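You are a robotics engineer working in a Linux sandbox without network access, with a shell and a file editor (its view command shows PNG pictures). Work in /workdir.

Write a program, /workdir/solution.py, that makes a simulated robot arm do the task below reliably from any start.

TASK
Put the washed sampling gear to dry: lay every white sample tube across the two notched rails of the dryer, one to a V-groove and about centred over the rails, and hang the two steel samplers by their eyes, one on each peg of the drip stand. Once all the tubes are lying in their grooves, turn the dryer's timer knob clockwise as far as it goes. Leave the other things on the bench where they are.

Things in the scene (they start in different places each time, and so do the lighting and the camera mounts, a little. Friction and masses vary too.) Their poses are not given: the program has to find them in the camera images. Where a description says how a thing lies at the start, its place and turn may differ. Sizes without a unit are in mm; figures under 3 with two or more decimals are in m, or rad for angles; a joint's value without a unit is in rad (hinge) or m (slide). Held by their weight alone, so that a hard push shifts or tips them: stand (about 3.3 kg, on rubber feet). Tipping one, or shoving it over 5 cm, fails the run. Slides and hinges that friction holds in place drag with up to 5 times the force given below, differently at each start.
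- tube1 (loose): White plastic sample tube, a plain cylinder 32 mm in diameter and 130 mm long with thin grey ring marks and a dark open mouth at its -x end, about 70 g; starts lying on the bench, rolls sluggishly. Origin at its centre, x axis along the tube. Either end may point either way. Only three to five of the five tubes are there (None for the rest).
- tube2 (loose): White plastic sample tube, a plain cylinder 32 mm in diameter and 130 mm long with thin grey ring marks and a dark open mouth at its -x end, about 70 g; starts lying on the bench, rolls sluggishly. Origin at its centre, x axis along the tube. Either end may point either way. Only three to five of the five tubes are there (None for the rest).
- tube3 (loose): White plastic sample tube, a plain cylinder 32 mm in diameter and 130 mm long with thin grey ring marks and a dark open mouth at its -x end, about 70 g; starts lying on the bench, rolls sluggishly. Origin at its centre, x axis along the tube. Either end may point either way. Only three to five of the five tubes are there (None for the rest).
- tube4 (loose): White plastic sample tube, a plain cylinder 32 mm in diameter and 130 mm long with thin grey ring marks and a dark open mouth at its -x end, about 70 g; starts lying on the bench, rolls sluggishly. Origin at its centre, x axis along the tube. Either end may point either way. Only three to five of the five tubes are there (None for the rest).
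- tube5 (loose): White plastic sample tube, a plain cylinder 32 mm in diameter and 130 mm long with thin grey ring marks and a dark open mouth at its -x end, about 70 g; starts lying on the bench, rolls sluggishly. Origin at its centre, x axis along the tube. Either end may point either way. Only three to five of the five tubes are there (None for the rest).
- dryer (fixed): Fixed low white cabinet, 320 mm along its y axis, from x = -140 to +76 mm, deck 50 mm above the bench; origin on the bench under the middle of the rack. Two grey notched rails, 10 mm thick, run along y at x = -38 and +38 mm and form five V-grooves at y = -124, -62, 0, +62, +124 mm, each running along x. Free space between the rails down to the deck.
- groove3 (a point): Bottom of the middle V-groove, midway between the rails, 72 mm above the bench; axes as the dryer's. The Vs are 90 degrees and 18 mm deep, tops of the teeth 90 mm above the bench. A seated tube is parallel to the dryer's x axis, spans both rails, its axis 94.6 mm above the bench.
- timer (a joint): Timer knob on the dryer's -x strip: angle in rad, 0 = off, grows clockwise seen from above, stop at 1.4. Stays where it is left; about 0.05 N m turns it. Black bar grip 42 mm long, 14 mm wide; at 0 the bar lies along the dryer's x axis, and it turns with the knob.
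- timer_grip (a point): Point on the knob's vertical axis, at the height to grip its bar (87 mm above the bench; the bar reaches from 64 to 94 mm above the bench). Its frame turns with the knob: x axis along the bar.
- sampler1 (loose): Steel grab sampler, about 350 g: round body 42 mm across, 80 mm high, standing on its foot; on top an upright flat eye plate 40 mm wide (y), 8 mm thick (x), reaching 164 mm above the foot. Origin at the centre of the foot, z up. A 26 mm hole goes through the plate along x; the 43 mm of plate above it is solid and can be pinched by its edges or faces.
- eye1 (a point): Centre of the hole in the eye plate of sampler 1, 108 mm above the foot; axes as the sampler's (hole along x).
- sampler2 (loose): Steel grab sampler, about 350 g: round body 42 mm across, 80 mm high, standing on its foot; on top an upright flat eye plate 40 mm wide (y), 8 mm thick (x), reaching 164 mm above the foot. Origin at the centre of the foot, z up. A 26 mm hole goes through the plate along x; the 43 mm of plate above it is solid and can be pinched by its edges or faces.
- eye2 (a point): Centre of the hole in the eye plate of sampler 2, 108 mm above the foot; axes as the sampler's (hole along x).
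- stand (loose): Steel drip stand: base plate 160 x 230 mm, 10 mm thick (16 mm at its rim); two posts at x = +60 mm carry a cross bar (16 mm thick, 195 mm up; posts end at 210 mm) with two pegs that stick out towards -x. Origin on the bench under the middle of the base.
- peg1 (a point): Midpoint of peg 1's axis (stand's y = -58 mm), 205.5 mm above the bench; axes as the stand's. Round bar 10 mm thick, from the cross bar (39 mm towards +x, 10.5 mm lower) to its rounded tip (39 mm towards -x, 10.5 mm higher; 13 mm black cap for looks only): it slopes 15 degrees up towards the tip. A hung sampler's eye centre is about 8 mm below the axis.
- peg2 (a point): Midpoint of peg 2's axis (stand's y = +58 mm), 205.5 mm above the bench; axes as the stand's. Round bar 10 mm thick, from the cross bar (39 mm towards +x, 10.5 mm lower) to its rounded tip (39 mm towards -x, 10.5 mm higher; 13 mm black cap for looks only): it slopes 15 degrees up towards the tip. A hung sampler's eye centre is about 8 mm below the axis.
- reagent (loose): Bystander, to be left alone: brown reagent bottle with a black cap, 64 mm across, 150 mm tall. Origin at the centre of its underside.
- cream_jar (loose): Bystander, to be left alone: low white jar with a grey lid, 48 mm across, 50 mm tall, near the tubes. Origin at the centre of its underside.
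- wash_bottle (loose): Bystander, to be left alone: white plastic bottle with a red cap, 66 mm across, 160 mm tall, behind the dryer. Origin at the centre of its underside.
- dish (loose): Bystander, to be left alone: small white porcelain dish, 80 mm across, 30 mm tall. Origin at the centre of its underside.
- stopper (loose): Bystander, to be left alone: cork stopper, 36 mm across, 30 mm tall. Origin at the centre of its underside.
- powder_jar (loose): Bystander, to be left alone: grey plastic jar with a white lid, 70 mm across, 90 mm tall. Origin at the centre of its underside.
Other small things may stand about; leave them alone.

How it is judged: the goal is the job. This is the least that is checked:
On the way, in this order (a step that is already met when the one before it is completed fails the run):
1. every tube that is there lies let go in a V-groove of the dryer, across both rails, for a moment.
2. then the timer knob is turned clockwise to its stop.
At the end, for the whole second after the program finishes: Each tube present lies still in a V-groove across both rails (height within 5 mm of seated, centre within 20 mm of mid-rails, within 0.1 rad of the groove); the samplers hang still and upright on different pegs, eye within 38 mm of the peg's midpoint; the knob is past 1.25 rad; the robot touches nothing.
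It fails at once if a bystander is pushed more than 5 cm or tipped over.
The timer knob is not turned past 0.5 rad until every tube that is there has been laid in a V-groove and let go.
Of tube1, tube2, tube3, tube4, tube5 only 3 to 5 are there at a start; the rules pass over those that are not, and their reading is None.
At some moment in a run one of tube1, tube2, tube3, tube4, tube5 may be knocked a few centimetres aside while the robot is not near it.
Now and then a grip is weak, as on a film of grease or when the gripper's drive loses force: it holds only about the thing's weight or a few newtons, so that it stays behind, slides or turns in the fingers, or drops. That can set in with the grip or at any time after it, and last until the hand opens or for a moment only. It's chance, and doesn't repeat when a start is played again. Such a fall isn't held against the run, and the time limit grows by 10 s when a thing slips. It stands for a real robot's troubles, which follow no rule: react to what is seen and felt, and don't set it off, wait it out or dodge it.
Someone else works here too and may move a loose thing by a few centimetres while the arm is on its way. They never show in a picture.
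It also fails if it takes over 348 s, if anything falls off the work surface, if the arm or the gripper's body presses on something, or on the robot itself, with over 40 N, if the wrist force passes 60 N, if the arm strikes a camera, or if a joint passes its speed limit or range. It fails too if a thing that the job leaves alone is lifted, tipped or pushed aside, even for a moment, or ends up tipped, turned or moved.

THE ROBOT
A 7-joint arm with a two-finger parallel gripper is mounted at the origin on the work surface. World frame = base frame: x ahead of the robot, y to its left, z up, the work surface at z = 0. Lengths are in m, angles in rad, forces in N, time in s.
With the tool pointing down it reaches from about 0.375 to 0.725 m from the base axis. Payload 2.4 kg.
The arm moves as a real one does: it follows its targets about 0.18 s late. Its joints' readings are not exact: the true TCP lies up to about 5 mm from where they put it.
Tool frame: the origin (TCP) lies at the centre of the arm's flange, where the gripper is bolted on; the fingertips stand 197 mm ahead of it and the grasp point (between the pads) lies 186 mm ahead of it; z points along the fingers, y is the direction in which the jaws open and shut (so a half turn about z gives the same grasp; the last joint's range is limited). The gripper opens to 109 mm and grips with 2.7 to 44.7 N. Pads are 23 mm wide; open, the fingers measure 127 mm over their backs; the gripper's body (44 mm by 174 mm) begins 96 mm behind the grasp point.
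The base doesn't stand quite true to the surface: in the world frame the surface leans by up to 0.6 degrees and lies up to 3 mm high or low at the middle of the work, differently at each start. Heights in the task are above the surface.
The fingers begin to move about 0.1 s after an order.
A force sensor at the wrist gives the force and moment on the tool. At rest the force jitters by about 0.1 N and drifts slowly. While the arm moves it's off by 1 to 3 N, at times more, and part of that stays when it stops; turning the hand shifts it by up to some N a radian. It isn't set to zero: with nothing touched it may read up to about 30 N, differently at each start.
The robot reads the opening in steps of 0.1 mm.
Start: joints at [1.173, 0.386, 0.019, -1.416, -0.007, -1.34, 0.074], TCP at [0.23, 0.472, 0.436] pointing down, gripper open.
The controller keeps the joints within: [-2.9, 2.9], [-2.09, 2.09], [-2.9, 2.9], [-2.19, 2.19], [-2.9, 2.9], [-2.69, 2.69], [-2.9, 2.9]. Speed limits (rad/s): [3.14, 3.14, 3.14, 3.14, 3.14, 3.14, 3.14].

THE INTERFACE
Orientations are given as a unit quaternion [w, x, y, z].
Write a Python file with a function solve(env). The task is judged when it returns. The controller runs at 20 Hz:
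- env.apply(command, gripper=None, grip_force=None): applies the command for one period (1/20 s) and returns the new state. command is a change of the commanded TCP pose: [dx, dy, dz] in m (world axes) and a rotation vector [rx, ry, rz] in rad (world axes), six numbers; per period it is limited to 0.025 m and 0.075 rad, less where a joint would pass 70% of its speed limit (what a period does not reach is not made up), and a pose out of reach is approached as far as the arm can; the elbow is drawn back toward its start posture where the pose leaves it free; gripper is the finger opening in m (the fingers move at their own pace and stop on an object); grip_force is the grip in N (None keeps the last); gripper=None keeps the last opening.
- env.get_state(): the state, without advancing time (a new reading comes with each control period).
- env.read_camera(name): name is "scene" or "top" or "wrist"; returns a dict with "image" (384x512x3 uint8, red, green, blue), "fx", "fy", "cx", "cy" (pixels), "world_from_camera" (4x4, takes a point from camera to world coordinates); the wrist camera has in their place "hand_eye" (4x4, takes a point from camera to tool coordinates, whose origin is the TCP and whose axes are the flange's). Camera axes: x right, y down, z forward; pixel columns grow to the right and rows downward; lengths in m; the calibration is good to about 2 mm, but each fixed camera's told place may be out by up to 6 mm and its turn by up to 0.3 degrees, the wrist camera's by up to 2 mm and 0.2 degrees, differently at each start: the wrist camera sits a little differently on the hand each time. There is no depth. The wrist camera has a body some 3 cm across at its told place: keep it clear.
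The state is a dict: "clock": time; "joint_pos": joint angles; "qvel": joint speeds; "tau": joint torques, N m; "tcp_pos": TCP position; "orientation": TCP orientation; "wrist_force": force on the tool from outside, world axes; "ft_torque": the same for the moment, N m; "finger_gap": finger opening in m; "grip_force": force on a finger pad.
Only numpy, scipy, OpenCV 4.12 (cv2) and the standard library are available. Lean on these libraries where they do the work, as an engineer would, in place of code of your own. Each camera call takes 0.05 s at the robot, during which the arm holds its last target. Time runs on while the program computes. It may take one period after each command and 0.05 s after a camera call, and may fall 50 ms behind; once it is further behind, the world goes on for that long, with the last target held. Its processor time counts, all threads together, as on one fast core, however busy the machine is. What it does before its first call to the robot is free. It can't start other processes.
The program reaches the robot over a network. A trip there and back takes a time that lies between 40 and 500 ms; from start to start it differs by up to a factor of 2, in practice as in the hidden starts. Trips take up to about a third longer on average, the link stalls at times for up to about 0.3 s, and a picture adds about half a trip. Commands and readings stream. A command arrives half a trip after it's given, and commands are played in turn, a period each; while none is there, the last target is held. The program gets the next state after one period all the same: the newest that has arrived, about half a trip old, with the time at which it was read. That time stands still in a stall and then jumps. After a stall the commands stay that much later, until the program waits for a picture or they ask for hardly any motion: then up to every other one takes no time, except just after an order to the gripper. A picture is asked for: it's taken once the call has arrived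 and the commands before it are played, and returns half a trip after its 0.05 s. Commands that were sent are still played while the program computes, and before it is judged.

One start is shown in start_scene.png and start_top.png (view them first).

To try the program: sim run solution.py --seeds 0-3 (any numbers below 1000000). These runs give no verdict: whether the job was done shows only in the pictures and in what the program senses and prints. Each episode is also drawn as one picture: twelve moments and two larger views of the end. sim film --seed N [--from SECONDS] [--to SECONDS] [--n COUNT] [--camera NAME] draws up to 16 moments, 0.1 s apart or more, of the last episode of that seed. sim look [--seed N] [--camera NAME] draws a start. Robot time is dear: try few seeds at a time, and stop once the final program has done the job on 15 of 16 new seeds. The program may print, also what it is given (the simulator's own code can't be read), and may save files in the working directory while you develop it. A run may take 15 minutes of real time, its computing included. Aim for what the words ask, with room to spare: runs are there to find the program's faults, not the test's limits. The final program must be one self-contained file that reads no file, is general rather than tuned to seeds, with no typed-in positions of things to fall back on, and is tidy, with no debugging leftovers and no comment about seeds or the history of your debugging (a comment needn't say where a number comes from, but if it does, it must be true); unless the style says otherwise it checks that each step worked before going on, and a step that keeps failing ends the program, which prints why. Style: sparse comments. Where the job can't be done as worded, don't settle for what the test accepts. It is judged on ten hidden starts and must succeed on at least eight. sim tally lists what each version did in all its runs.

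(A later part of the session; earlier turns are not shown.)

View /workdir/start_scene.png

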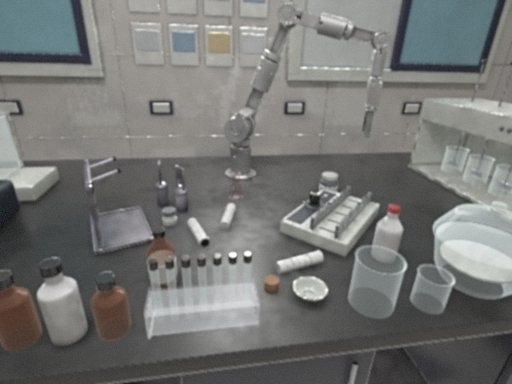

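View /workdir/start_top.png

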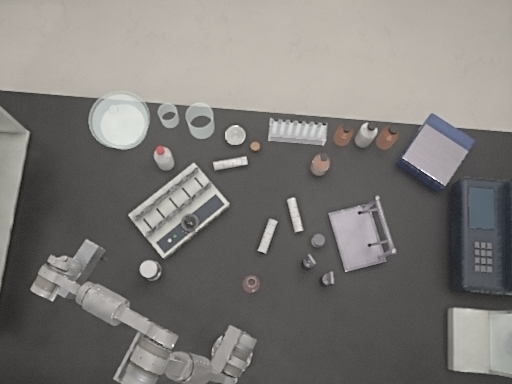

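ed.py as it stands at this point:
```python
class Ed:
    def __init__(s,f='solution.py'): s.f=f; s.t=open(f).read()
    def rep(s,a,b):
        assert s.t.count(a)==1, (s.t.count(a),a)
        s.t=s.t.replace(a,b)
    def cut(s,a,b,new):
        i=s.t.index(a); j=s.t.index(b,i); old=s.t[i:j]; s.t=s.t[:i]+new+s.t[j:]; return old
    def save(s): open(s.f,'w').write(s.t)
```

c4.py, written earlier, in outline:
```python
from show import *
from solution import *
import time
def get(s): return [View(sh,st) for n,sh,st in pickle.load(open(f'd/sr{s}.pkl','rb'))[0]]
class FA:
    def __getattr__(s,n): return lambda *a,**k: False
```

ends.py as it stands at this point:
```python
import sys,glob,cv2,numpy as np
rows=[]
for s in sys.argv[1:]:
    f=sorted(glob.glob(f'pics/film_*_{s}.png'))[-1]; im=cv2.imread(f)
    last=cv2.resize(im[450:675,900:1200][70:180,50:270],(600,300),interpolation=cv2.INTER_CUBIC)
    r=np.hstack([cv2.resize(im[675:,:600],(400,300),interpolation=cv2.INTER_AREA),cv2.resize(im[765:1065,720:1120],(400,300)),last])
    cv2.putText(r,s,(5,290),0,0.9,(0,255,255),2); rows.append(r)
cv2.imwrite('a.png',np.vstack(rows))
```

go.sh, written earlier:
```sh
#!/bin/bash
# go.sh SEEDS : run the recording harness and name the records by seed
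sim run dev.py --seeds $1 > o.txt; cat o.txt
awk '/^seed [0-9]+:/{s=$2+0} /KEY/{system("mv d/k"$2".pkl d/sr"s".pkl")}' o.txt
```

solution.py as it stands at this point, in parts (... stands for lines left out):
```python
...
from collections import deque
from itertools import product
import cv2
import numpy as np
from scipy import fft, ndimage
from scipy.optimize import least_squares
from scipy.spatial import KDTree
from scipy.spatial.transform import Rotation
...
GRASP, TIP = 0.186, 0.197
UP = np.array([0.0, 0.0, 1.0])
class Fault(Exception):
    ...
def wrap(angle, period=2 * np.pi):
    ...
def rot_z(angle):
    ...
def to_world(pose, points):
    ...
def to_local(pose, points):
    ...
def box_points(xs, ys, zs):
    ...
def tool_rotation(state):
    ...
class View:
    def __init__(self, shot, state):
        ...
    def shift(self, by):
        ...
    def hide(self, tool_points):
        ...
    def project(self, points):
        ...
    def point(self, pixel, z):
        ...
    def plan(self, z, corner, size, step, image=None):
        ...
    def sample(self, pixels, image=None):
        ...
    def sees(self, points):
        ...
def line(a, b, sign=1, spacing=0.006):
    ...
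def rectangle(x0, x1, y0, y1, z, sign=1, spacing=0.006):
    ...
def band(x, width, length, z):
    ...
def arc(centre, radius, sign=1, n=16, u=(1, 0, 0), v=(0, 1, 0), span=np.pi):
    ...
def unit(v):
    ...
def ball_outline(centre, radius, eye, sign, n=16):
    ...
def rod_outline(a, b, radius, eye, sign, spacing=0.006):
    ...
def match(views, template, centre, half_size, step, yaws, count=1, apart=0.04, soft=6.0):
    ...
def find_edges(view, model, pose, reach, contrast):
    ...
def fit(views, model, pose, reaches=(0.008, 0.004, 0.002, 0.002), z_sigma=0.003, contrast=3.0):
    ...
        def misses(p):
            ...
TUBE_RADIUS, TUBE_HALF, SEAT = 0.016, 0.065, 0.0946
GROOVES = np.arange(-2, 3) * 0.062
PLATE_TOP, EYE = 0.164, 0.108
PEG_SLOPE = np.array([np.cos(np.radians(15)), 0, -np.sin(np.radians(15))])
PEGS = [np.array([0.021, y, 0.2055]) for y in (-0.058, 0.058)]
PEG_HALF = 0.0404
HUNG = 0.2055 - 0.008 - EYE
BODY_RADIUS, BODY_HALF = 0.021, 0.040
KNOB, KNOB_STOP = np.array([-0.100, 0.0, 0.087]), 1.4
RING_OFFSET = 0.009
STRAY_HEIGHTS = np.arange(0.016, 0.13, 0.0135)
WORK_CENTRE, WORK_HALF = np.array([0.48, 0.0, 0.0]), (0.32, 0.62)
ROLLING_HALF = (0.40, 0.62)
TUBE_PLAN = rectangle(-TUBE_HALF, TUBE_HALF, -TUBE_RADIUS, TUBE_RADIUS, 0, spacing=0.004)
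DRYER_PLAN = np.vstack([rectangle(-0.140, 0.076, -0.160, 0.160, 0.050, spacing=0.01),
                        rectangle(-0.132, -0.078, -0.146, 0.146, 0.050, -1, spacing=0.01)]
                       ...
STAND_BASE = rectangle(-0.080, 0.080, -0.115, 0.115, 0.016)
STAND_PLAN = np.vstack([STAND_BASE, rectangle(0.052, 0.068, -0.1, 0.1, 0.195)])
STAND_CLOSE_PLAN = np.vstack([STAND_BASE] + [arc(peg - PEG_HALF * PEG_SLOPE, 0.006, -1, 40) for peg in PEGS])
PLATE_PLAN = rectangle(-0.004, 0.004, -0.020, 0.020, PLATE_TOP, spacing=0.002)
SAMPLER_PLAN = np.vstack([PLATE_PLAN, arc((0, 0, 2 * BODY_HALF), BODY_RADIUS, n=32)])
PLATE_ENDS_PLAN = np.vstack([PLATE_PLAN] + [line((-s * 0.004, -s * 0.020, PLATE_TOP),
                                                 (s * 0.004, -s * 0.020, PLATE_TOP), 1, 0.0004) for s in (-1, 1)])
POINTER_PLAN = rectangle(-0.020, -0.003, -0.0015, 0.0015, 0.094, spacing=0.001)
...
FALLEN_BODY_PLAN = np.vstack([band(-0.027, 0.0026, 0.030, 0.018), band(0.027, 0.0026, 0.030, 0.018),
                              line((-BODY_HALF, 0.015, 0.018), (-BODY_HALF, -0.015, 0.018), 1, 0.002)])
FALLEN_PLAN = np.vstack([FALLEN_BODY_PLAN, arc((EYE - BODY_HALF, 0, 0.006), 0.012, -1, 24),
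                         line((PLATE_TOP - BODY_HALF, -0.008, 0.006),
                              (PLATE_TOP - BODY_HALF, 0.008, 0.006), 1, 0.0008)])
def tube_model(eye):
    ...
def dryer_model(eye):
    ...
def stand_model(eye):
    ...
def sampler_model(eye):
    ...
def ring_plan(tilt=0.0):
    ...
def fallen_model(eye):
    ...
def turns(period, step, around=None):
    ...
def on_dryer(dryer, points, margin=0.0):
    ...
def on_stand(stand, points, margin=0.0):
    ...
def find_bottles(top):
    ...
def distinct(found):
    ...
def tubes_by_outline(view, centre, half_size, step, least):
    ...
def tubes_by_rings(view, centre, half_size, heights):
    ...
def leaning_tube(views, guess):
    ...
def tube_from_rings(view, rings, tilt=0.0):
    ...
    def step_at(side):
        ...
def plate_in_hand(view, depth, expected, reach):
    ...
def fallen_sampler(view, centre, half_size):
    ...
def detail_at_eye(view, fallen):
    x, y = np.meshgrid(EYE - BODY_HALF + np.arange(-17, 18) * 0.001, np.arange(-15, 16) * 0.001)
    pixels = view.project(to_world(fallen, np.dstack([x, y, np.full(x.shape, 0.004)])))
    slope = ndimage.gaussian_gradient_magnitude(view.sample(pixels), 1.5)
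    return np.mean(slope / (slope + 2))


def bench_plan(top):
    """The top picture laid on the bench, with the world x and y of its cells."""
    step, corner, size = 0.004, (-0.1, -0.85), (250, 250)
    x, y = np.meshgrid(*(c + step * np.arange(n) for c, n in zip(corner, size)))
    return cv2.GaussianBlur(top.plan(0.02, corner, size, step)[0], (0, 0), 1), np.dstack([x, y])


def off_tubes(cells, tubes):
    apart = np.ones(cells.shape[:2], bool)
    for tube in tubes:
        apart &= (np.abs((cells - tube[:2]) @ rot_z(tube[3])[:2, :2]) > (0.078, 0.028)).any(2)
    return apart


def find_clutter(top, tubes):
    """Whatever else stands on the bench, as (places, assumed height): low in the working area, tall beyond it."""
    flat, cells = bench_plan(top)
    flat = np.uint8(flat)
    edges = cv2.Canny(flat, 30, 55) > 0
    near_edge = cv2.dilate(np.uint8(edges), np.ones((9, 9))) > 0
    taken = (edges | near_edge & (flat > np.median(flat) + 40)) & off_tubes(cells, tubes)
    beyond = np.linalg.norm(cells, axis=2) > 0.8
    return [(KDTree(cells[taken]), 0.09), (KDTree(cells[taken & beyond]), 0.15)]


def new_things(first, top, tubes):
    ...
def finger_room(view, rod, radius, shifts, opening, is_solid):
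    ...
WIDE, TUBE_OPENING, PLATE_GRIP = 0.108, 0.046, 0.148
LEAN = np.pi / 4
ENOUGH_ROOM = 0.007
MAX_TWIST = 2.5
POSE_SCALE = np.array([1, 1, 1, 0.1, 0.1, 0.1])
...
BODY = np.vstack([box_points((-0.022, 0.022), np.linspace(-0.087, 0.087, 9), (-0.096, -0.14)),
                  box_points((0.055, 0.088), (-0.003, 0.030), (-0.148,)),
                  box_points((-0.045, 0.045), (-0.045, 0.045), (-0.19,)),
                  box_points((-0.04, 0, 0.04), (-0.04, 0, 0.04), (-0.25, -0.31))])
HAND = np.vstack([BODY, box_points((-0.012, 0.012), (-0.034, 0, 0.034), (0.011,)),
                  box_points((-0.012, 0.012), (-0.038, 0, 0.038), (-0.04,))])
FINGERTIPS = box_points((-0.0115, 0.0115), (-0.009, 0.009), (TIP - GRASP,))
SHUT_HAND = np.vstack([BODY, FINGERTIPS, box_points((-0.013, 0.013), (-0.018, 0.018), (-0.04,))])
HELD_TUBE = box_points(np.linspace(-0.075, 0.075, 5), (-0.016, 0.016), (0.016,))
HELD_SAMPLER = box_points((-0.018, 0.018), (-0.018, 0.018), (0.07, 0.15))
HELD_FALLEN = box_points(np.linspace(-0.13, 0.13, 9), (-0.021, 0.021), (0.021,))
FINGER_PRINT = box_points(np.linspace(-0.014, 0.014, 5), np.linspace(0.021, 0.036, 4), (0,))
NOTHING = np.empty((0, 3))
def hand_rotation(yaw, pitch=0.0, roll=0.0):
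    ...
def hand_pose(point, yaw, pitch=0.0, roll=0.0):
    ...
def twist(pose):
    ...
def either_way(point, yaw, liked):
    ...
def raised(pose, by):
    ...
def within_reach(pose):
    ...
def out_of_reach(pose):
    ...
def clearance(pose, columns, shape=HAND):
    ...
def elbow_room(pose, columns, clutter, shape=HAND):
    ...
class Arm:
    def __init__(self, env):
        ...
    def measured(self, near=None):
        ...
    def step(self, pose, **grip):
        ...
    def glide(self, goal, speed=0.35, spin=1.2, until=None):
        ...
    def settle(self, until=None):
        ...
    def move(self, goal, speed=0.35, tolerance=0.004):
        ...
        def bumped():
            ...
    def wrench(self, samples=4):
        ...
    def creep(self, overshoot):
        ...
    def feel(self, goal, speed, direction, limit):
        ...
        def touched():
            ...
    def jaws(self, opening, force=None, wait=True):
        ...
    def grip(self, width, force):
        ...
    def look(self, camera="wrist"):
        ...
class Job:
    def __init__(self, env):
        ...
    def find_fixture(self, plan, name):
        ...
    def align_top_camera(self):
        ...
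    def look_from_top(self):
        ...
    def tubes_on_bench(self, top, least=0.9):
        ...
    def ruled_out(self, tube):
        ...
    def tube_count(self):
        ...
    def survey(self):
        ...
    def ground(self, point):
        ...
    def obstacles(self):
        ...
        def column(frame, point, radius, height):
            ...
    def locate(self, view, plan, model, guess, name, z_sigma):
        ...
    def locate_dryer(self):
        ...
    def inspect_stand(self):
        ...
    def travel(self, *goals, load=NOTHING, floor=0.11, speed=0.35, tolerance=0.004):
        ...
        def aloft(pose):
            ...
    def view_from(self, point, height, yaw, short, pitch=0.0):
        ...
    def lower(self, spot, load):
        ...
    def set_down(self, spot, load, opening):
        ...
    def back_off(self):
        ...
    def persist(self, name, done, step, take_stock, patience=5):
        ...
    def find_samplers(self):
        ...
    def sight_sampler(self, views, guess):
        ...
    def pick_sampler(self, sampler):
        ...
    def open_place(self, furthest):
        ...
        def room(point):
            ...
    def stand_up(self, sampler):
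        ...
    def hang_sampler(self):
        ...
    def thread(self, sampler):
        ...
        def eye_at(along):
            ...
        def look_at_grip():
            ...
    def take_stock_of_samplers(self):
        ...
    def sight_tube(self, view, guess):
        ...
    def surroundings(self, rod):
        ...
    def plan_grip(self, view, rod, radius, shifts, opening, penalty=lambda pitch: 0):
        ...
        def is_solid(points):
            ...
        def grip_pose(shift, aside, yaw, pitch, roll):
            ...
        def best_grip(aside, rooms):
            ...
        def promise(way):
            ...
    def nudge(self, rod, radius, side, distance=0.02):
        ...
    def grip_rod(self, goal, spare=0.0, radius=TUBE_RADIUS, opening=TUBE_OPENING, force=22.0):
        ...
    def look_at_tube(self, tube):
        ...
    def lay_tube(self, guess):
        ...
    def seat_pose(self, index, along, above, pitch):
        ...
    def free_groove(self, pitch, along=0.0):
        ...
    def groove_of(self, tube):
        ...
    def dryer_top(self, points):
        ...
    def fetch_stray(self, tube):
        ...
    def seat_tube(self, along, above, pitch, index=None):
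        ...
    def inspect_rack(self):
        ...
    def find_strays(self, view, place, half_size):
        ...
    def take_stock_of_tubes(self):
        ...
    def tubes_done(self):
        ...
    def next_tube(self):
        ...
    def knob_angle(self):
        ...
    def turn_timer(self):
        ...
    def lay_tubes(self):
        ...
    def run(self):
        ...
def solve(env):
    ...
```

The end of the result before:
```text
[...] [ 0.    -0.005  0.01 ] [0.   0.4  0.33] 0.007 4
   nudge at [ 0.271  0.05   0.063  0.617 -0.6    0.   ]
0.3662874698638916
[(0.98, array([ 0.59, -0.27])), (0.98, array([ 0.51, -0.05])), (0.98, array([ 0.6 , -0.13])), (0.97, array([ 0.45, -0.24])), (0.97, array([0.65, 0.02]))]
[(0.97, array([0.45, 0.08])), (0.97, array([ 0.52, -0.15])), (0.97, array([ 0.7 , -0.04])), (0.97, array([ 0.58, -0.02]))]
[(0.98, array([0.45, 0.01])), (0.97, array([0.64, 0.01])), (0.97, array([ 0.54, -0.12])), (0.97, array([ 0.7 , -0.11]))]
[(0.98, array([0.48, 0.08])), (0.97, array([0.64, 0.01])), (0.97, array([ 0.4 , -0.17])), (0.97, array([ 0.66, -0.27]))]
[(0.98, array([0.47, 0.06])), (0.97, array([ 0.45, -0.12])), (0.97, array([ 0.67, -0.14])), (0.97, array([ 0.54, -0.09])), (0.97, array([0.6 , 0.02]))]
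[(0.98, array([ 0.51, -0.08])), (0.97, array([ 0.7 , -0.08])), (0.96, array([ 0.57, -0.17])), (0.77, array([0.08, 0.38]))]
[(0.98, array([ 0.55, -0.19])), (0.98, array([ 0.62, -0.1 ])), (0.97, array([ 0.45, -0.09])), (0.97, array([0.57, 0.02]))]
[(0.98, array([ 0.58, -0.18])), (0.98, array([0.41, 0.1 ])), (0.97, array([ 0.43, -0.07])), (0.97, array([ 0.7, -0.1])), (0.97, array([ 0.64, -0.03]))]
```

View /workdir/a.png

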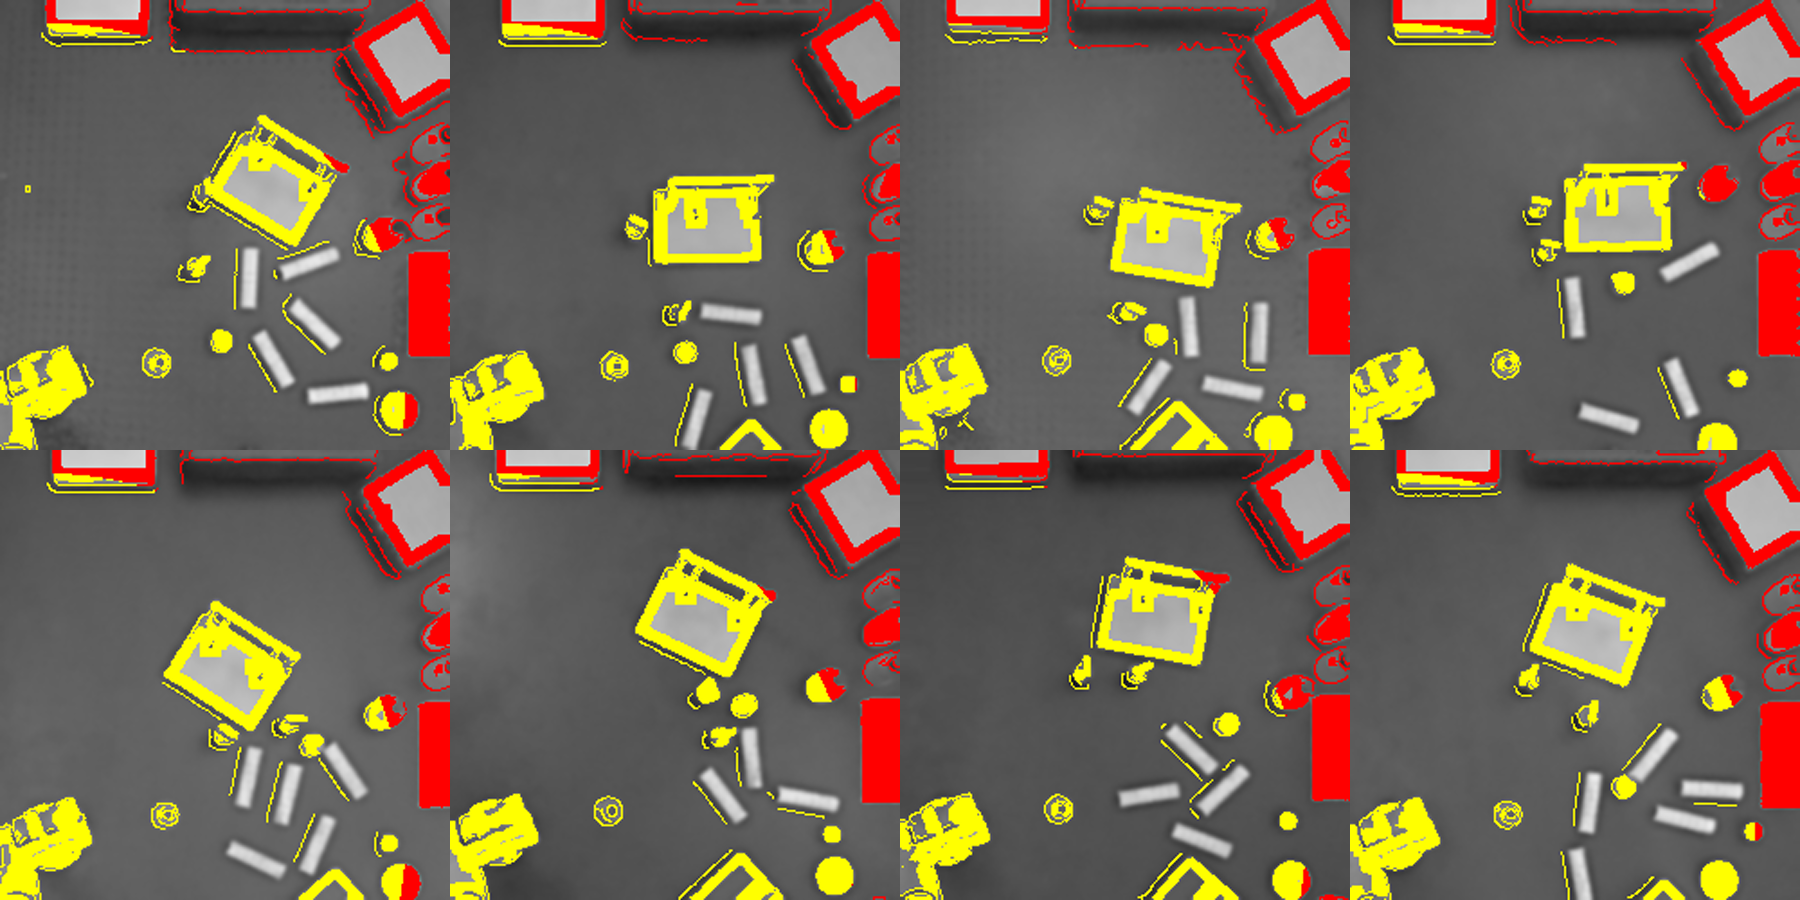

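```bash
cd /workdir && cat > /tmp/e4.py <<'E'
import sys
sys.path.insert(0,'/workdir')
from ed import Ed
e=Ed()
e.rep('''def bench_plan(top):
    """The top picture laid on the bench, with the world x and y of its cells."""
    step, corner, size = 0.004, (-0.1, -0.85), (250, 250)''','''def bench_plan(top, width=1.0):
    """The top picture laid on the bench from the robot's right, with the world x and y of its cells."""
    step, corner = 0.004, (-0.1, -0.85)
    size = (250, round(width / step))''')
e.rep("    flat, cells = bench_plan(top)\n    flat = np.uint8(flat)","    flat, cells = bench_plan(top, 1.5)\n    flat = np.uint8(flat)")
e.rep("> (0.078, 0.028)","> (0.080, 0.037)")
e.save()
E
python3 /tmp/e4.py; cat > c5.py <<'E'
from c4 import *
import solution as S
rng=np.random.default_rng(0)
def mk(s):
    V=get(s); j=Job.__new__(Job); j.top=V[0]; j.hung=[True]*2; j.filled=[False]*5; j.samplers=[]; j.misses=[]; j.arm=FA()
    j.dryer=j.find_fixture(DRYER_PLAN,'d'); j.stand=j.find_fixture(STAND_PLAN,'s')
    j.bottles=find_bottles(j.top); j.first_tubes=j.tubes=j.tubes_on_bench(j.top); j.travel=lambda *g,**k:None
    return j
res=[]
for s in (104,105,25,26,21,22,23,24):
    j=mk(s)
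    flat,cells=bench_plan(j.top,1.5)
    m=(flat>np.median(flat)+25)&(cv2.dilate(cv2.Canny(np.uint8(flat),30,55),np.ones((5,5)))>0)&off_tubes(cells,j.tubes)
    for _,p in match([j.top], SAMPLER_PLAN, WORK_CENTRE, WORK_HALF, 0.002, turns(np.pi, 0.2), 2, soft=3): m&=np.linalg.norm(cells-p[:2],axis=2)>0.05
    m&=~((cells[...,0]<.3)&(cells[...,1]>.05)&(np.linalg.norm(cells,axis=2)<.2)); m|=np.linalg.norm(cells,axis=2)<.07
    for b in j.bottles:
        m&=np.linalg.norm(cells-b[:2],axis=2)>0.06; 
    for b in j.bottles: m|=np.linalg.norm(cells-b[:2],axis=2)<0.031
    pts=np.c_[cells[m],np.zeros(m.sum())]
    def fr(view,rod,radius,shifts,opening,is_solid):
        x,y,_=to_local(rod,pts).T; k=(abs(x)<.09)&(abs(y)<.09)&(abs(y)>radius); x,y=x[k],y[k]
        dx=np.abs(x-np.array(shifts)[:,None])-.0115; dy=np.abs(y)-opening/2-.009
        return np.array([np.maximum(dx,dy)[:,side*y>0].min(1,initial=.05) for side in (-1,1)]).T
    S.finger_room=fr
    for t in j.tubes:
      for side in (-1,1):
        D=rng.uniform(.15,.33); rod=t.copy()
        for _ in range(int(D/.002)):
            n=np.r_[to_world(rod,(0,side*.002,0)),rod[3]]; l=to_local(n,pts)
            if ((abs(l[:,0])<.065)&(abs(l[:,1])<.016)).any(): break
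            rod=n
        r0=rod.copy(); out=None
        for it in range(6):
            rod[3]=either_way(rod,rod[3],j.dryer[3]); mv=[]
            def nud(r,rad,sd,d=.02): Job.nudge(j,r,rad,sd,d); mv.append(sd*d*.85)
            j.nudge=nud
            try: g=j.plan_grip(None,rod,TUBE_RADIUS,np.linspace(-0.045, 0.045, 13),TUBE_OPENING,lambda pitch: 0.005 * (j.free_groove(pitch) is None))
            except Fault as f: out='FAULT'; break
            if g: out=(round(to_local(rod,g[0][:3])[0],3),g[0][4:].round(2),j.free_groove(g[0][4])); break
            rod=np.r_[to_world(rod,(0,mv[0],0)),rod[3]]
        res.append((out is None or isinstance(out,str),it))
        if it or res[-1][0] or np.abs(out[1]).max()>0: print(s,r0,round(np.hypot(*r0[:2]),2),'nudges',it,out)
print(len(res),np.sum(res,0))
E
python3 c5.py
```

```text
104 [ 0.734 -0.27   0.016  0.77 ] 0.78 nudges 1 (np.float64(0.03), array([ 0.  , -0.33]), 4)
104 [ 0.172 -0.247  0.016  1.61 ] 0.3 nudges 0 (np.float64(0.0), array([-0.4,  0. ]), 4)
105 [0.303 0.043 0.016 1.82 ] 0.31 nudges 0 (np.float64(-0.008), array([0.2, 0.2]), 4)
25 [ 0.322 -0.081  0.016  2.17 ] 0.33 nudges 0 (np.float64(-0.0), array([-0.2,  0. ]), 4)
25 [ 0.785 -0.149  0.016  1.47 ] 0.8 nudges 1 (np.float64(0.045), array([0.8, 0. ]), 1)
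25 [ 0.788 -0.109  0.016  1.61 ] 0.8 nudges 1 (np.float64(0.037), array([0.4, 0. ]), 4)
26 [ 0.181 -0.146  0.016  1.47 ] 0.23 nudges 0 (np.float64(-0.03), array([-0.6,  0. ]), 4)
21 [ 0.147 -0.179  0.016  1.75 ] 0.23 nudges 0 (np.float64(0.045), array([-0.4,  0. ]), 4)
21 [ 0.738 -0.187  0.016  0.98 ] 0.76 nudges 0 (np.float64(0.015), array([ 0. , -0.2]), 4)
21 [ 0.34  -0.139  0.016  1.82 ] 0.37 nudges 0 (np.float64(0.0), array([0.2, 0. ]), 4)
22 [0.263 0.106 0.016 0.91 ] 0.28 nudges 0 (np.float64(0.0), array([-0.4,  0. ]), 4)
22 [ 0.723 -0.264  0.016  0.14 ] 0.77 nudges 1 (np.float64(-0.045), array([0.4, 0. ]), 4)
22 [ 0.731 -0.185  0.016  1.47 ] 0.75 nudges 0 (np.float64(-0.0), array([ 0. , -0.2]), 4)
22 [ 0.279 -0.139  0.016  1.47 ] 0.31 nudges 0 (np.float64(-0.015), array([0.4, 0. ]), 4)
24 [0.231 0.131 0.016 1.4  ] 0.27 nudges 0 (np.float64(0.037), array([-0.4,  0. ]), 4)
24 [ 0.299 -0.083  0.016  1.68 ] 0.31 nudges 0 (np.float64(-0.015), array([0.4, 0. ]), 4)
24 [ 0.716 -0.264  0.016  0.07 ] 0.76 nudges 1 (np.float64(-0.045), array([ 0.2 , -0.33]), 4)
24 [ 0.695 -0.205  0.016  0.28 ] 0.72 nudges 0 (np.float64(-0.037), array([0.4, 0. ]), 4)
68 [0 5]
```

```bash
cd /workdir && cat > hook.py <<'E'
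_pg,_nu=Job.plan_grip,Job.nudge
def pg(self,view,rod,*a):
    g=_pg(self,view,rod,*a)
    print(round(self.arm.state['clock']),'rod',rod,g and (to_local(rod,g[0][:3]),g[0][4:],round(g[1],4))); return g
Job.plan_grip=pg
E
./go.sh 104-105; python3 ends.py 104 105
```

View /workdir/a.png

```text
seed 104: ran (237.52 s, 4.38 s of it while the program computed)
  peaks (forces smoothed over 0.04 s; joint_speed as a share of its limit): {'wrist_N': 10.92, 'joint_speed': 0.57}; upsets: ['tube1 knocked at 29.1 s']
  printed:
    The grip feels weak; gripping again
    66 rod [ 0.6559  0.0213  0.0107 -0.1074] (array([0.   , 0.   , 0.002]), array([0., 0.]), 0.007)
    84 rod [ 0.5119 -0.0567  0.0105  1.0285] (array([0.   , 0.   , 0.002]), array([0., 0.]), 0.007)
    101 rod [ 0.459  -0.2384  0.0101  1.6097] (array([0.   , 0.   , 0.002]), array([0., 0.]), 0.007)
    119 rod [ 0.5922 -0.269   0.0101 -0.3566] (array([0.   , 0.   , 0.002]), array([0., 0.]), 0.007)
    148 rod [ 0.7555 -0.2775  0.0101  0.303 ] None
    164 rod [ 0.7564 -0.2782  0.0101  0.2958] None
    180 rod [ 0.7567 -0.2767  0.0101  0.2857] None
    196 rod [ 0.753  -0.2601  0.0101  0.2897] None
    200 rod [ 0.7475 -0.2412  0.0101  0.2903] (array([-0.045 , -0.    ,  0.0066]), array([0.6, 0. ]), 0.007)
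    Done: 5 tubes in their grooves, both samplers hung, timer at its stop
    KEY 63007
seed 105: ran (171.83 s, 2.16 s of it while the program computed)
  peaks (forces smoothed over 0.04 s; joint_speed as a share of its limit): {'wrist_N': 14.48, 'joint_speed': 0.61}; upsets: ['tube2 was moved 29 mm at 19.1 s', 'tube3 knocked at 29.2 s']
  printed:
    77 rod [ 0.6841 -0.0491  0.016   1.2238] (array([0.   , 0.   , 0.002]), array([0., 0.]), 0.007)
    95 rod [ 0.5627 -0.0282  0.0159  1.3717] (array([0.   , 0.   , 0.002]), array([0., 0.]), 0.007)
    112 rod [0.2485 0.0333 0.0156 2.1882] (array([ 0.    , -0.0053,  0.0097]), array([0.4 , 0.33]), 0.007)
    132 rod [ 0.5334 -0.1447  0.0171  0.1224] (array([0.   , 0.   , 0.002]), array([0., 0.]), 0.007)
    Done: 4 tubes in their grooves, both samplers hung, timer at its stop
    KEY 16445
seed 104 drawn, picture: /workdir/pics/film_56_104.png
seed 105 drawn, picture: /workdir/pics/film_56_105.png
2 run
```

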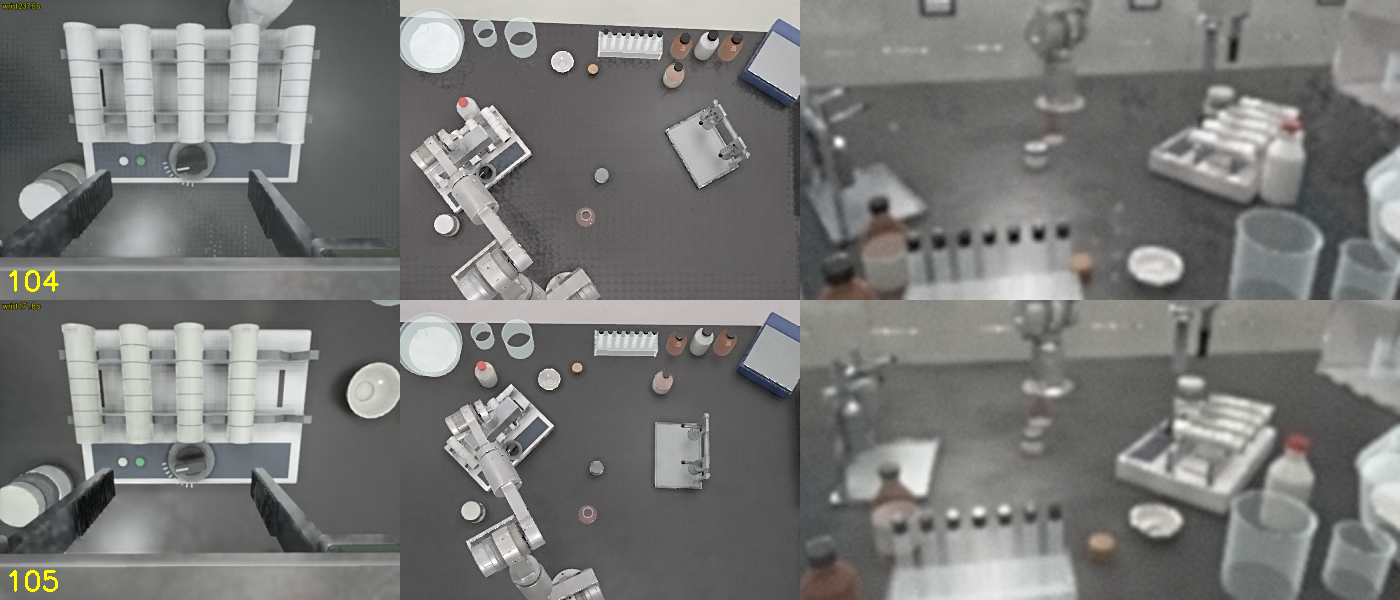

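```bash
cd /workdir && cat > c6.py <<'E'
from solution import *
import pickle,sys
np.set_printoptions(suppress=True,precision=1,linewidth=200)
p,l=pickle.load(open('d/sr104.pkl','rb'))
rod=np.array([0.7555,-0.2775,0.0101,0.303])
f0=None
for k,(c,kw,st) in enumerate(l):
    t=st['clock']
    if (139<t<149 or 172<t<180.5) and k%5==0:
        R=tool_rotation(st); tip=st['tcp_pos']+TIP*R.apply(UP)
        print(round(t,2),to_local(rod,tip)*1000,(R*hand_rotation(0)).as_euler('ZXY').round(2)*10,st['wrist_force']@rot_z(rod[3]),st['ft_torque']*10,round(st['finger_gap']*1000,1))
E
python3 c6.py
```

```text
139.12 [ 3.4 23.6 56.5] [ 3. -6. -3.] [ -1.  -11.4  10.5] [1.5 4.4 1.3] 0.5
139.36 [ 3.5 23.3 45.6] [ 3. -6. -3.] [ -1.3 -10.4  11. ] [1.3 4.  1.1] 0.5
139.61 [ 3.1 23.6 43.7] [ 3. -6. -3.] [ -1.2 -10.   11.4] [1.2 4.  1.2] 0.5
139.87 [ 2.4 23.8 42.8] [ 3. -6. -3.] [ -1.5 -10.3  11.4] [1.2 4.  1.2] 0.5
140.1 [ 2.9 23.7 43.1] [ 3. -6. -3.] [ -1.4 -10.5  11.4] [1.3 4.  1.1] 0.5
140.37 [ 3.5 23.3 42.7] [ 3. -6. -3.] [ -1.6 -10.4  11.3] [1.2 4.  1.2] 0.5
140.62 [ 4.4 22.  39. ] [ 3. -6. -3.] [ -1.4 -10.2  11.2] [1.3 4.  1.2] 0.5
140.87 [ 4.  18.5 35.1] [ 3. -6. -3.] [-1.5 -9.9 11.5] [1.2 4.  1.1] 0.5
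141.12 [ 3.9 15.5 31. ] [ 3. -6. -3.] [ -1. -10.  11.] [1.3 4.  1.2] 0.5
141.36 [ 4.1 12.9 27.1] [ 3. -6. -3.] [ -1.9 -10.5  11.4] [1.2 4.  1.2] 0.5
141.61 [ 4.2 11.5 24.9] [ 3. -6. -3.] [ -1.6 -10.3  10.8] [1.3 4.  1.2] 0.5
141.87 [ 3.7 10.6 24.8] [ 3. -6. -3.] [ -1.5 -10.2  10.9] [1.2 4.  1.2] 0.5
142.12 [ 3.7 10.6 24.7] [ 3. -6. -3.] [ -1.4 -10.2  11.2] [1.3 4.  1.2] 0.5
142.37 [ 4.1 10.7 23.8] [ 3. -6. -3.] [ -1.4 -10.2  11.3] [1.3 4.  1.2] 0.5
142.61 [ 4.3 10.2 22.9] [ 3. -6. -3.] [ -1.4 -10.4  11.4] [1.2 3.9 1.2] 0.5
142.87 [ 4.5  9.7 21.8] [ 3. -6. -3.] [ -1.6 -10.7  11.2] [1.3 4.  1.2] 0.5
143.12 [ 4.7  9.3 20.8] [ 3. -6. -3.] [ -1.4 -10.4  10.9] [1.3 4.  1.2] 0.5
143.37 [ 4.8  8.8 19.8] [ 3. -6. -3.] [ -1.7 -10.3  11.1] [1.3 3.9 1.2] 0.5
143.61 [ 4.4  7.6 18.8] [ 3. -6. -3.] [ -1.8 -10.6  11. ] [1.2 4.  1.3] 0.5
143.86 [ 4.2  6.7 17.8] [ 3. -6. -3.] [ -1.8 -10.4  11.2] [1.2 4.1 1.2] 0.5
144.11 [ 4.2  6.  16.8] [ 3. -6. -3.] [ -1.5 -10.4  11.2] [1.3 3.8 1.4] 0.5
144.37 [ 4.4  5.1 16.2] [ 3.1 -6.  -3. ] [ -1.9 -10.2  12.8] [0.7 3.5 1.2] 0.5
144.61 [ 4.8  4.7 15.5] [ 3. -6. -3.] [-2.  -9.  14.6] [0.5 3.1 1.3] 0.5
144.86 [ 5.   4.1 15.3] [ 3. -6. -3.] [-2.  -8.9 14.4] [0.6 3.  1.4] 0.5
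145.12 [ 4.8  3.9 15.6] [ 3. -6. -3.] [-1.6 -9.2 13.8] [1.1 2.6 1.9] 0.5
145.36 [ 4.9  4.3 15.9] [ 3. -6. -3.] [ -1.9 -10.2  12.2] [0.6 3.6 1.3] 0.5
145.6 [ 6.   8.  16.2] [ 3. -6. -3.] [ -1.9 -10.6  11.2] [1.3 4.  1.2] 0.5
145.86 [ 5.9 13.4 14.2] [ 3. -6. -3.] [ -1.3 -10.3  11. ] [1.2 4.  1.2] 0.5
146.12 [ 5.6 17.6 12.4] [ 3. -6. -3.] [ -1.6 -10.4  11.1] [1.2 4.  1.2] 0.5
146.37 [ 5.6 22.2 10.7] [ 3. -6. -3.] [ -1.7 -10.5  11.1] [1.2 4.  1.2] 0.5
146.61 [ 5.6 26.7  9.2] [ 3. -6. -3.] [ -1.7 -10.   11.4] [1.2 3.9 1.2] 0.5
146.8 [ 5.6 30.3  7.9] [ 3. -6. -3.] [ -2.1 -10.3  11.4] [1.3 4.  1.3] 0.5
147.1 [ 5.6 36.   6. ] [ 3. -6. -3.] [ -1.7 -10.9  10.9] [1.2 3.9 1.2] 0.5
147.37 [ 5.7 40.1  4.6] [ 3. -6. -3.] [ -1.1 -10.3  11.2] [1.3 4.  1.3] 0.5
147.57 [ 5.5 40.5  4.5] [ 3. -6. -3.] [ -1.7 -10.3  11.2] [1.2 4.1 1.3] 0.5
147.86 [ 5.4 40.6  4.4] [ 3. -6. -3.] [ -1.5 -10.   11.1] [1.2 3.8 1.2] 0.5
148.12 [ 3.8 41.  18.1] [ 3.1 -6.  -3. ] [ -1.7 -10.8  10.8] [1.3 4.  1.3] 0.5
148.36 [ 5.6 40.7 40.8] [ 3. -6. -3.] [ -1.8 -10.4  11.7] [1.1 3.8 1.2] 2.9
148.61 [ 4.9 41.2 55.4] [ 3.1 -6.  -3. ] [ -2.3 -11.3   9.7] [1.6 4.3 1.3] 37.0
148.82 [  6.   40.6 107.4] [ 3. -6. -3.] [ -0.8 -10.6  10.5] [1.3 3.9 1.2] 68.9
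172.05 [ 5.4 16.  30.9] [ 2.9 -6.  -3. ] [ -1.7 -10.3  11.1] [1.3 4.  1.2] 0.5
172.28 [ 5.4 13.8 27.5] [ 2.9 -6.  -3. ] [ -1.1 -10.1  11.3] [1.2 4.  1.3] 0.5
172.53 [ 5.4 12.1 24.7] [ 2.9 -6.  -3. ] [ -1.1 -10.2  11.3] [1.4 4.  1.3] 0.5
172.8 [ 5.1 11.3 24.5] [ 2.8 -6.  -3. ] [ -1.3 -10.1  11.2] [1.3 4.  1.3] 0.5
173.03 [ 4.7 10.8 24.5] [ 2.8 -6.  -3. ] [ -1.4 -10.2  11. ] [1.4 3.9 1.3] 0.5
173.29 [ 5.3 11.2 23.8] [ 2.9 -6.  -3. ] [ -1.1 -10.1  10.8] [1.4 3.9 1.3] 0.5
173.55 [ 5.5 10.8 22.9] [ 2.9 -6.  -3. ] [ -1.2 -10.   10.9] [1.4 4.  1.2] 0.5
173.78 [ 5.6 10.4 22.1] [ 2.9 -6.  -3. ] [ -1.4 -10.3  11.3] [1.3 3.9 1.3] 0.5
174.04 [ 5.8 10.  21.1] [ 2.9 -6.  -3. ] [ -1.6 -10.3  11.6] [1.2 4.  1.3] 0.5
174.3 [ 5.9  9.7 20.3] [ 2.9 -6.  -3. ] [ -1.6 -10.4  11.4] [1.2 4.  1.3] 0.5
174.55 [ 5.8  8.9 19.3] [ 2.9 -6.  -3. ] [ -1.  -10.6  11.2] [1.3 3.9 1.3] 0.5
174.78 [ 5.5  7.9 18.5] [ 2.9 -6.  -3. ] [ -1.5 -10.9  11.5] [1.3 4.1 1.4] 0.5
175.04 [ 5.4  7.1 17.5] [ 2.9 -6.  -3. ] [ -1.4 -10.3  11.1] [1.3 4.  1.3] 0.5
175.29 [ 5.4  6.5 16.6] [ 2.9 -6.  -3. ] [ -1.3 -10.7  11.2] [1.2 3.9 1.3] 0.5
175.54 [ 5.6  5.7 16.1] [ 2.9 -6.  -3. ] [ -1.8 -10.   12.4] [0.8 3.5 1.1] 0.5
175.79 [ 5.8  5.3 15.1] [ 2.9 -6.  -3. ] [-1.3 -9.7 13.2] [0.6 2.9 1.5] 0.5
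176.03 [ 5.8  4.6 14.3] [ 2.9 -6.  -3. ] [-1.4 -9.6 13.9] [0.3 2.3 1.7] 0.5
176.28 [ 5.9  4.  14. ] [ 2.9 -6.  -3. ] [-2.2 -8.7 15.8] [-0.1  1.9  1.6] 0.5
176.55 [ 5.9  3.9 14.1] [ 2.9 -6.  -3. ] [-1.8 -8.8 15. ] [0.8 1.7 2.2] 0.5
176.79 [ 5.8  4.2 14.2] [ 2.9 -6.  -3. ] [-1.2 -9.5 14. ] [0.5 1.8 2.1] 0.5
177.04 [ 6.3  5.4 14.8] [ 2.9 -6.  -3. ] [ -1.6 -10.2  11.4] [1. 4. 1.] 0.5
177.3 [ 6.7 10.5 13.3] [ 2.9 -6.  -3. ] [ -1.4 -10.3  11.9] [0.9 4.  1.1] 0.5
177.55 [ 6.8 15.2 11.8] [ 2.9 -6.  -3. ] [-2.1 -9.9 12.7] [0.2 3.7 0.9] 0.5
177.79 [ 7.  20.1 10. ] [ 2.9 -6.  -3. ] [-1.4 -9.8 12.5] [0.4 3.3 1.2] 0.5
178.03 [ 7.  24.8  8.1] [ 2.9 -6.  -3. ] [ -1.1 -10.1  12.7] [0.8 3.4 1.4] 0.5
178.29 [ 6.9 29.6  6.3] [ 2.9 -6.  -3. ] [ -1.1 -10.3  12.4] [1.1 3.5 1.4] 0.5
178.54 [ 6.8 34.2  4.7] [ 2.9 -6.  -3. ] [-1.3 -9.9 11.6] [1.3 3.7 1.4] 0.5
178.8 [ 6.9 39.   3.2] [ 2.9 -6.  -3. ] [ -1.6 -10.6  11.4] [1.3 4.  1.3] 0.5
179.03 [ 7.  40.5  2.8] [ 2.9 -6.  -3. ] [ -1.5 -10.6  11.1] [1.3 4.  1.3] 0.5
179.28 [ 6.9 40.6  2.8] [ 2.9 -6.  -3. ] [ -1.3 -10.4  11.4] [1.3 4.1 1.2] 0.5
179.54 [ 4.8 40.6  5.2] [ 2.9 -6.  -3. ] [ -1.8 -10.5  10.5] [1.4 4.1 1.2] 0.5
179.8 [ 6.7 41.1 30.6] [ 2.9 -6.  -3. ] [ -1.4 -10.1  11. ] [1.3 3.9 1.3] 0.5
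180.03 [ 6.8 40.9 42.4] [ 2.9 -6.  -3. ] [ -1.1 -10.5  10.8] [1.4 4.  1.3] 15.2
180.3 [ 6.9 41.  77.9] [ 2.9 -6.  -3. ] [ -2.3 -10.7   9.6] [1.5 4.2 1.3] 54.1
```

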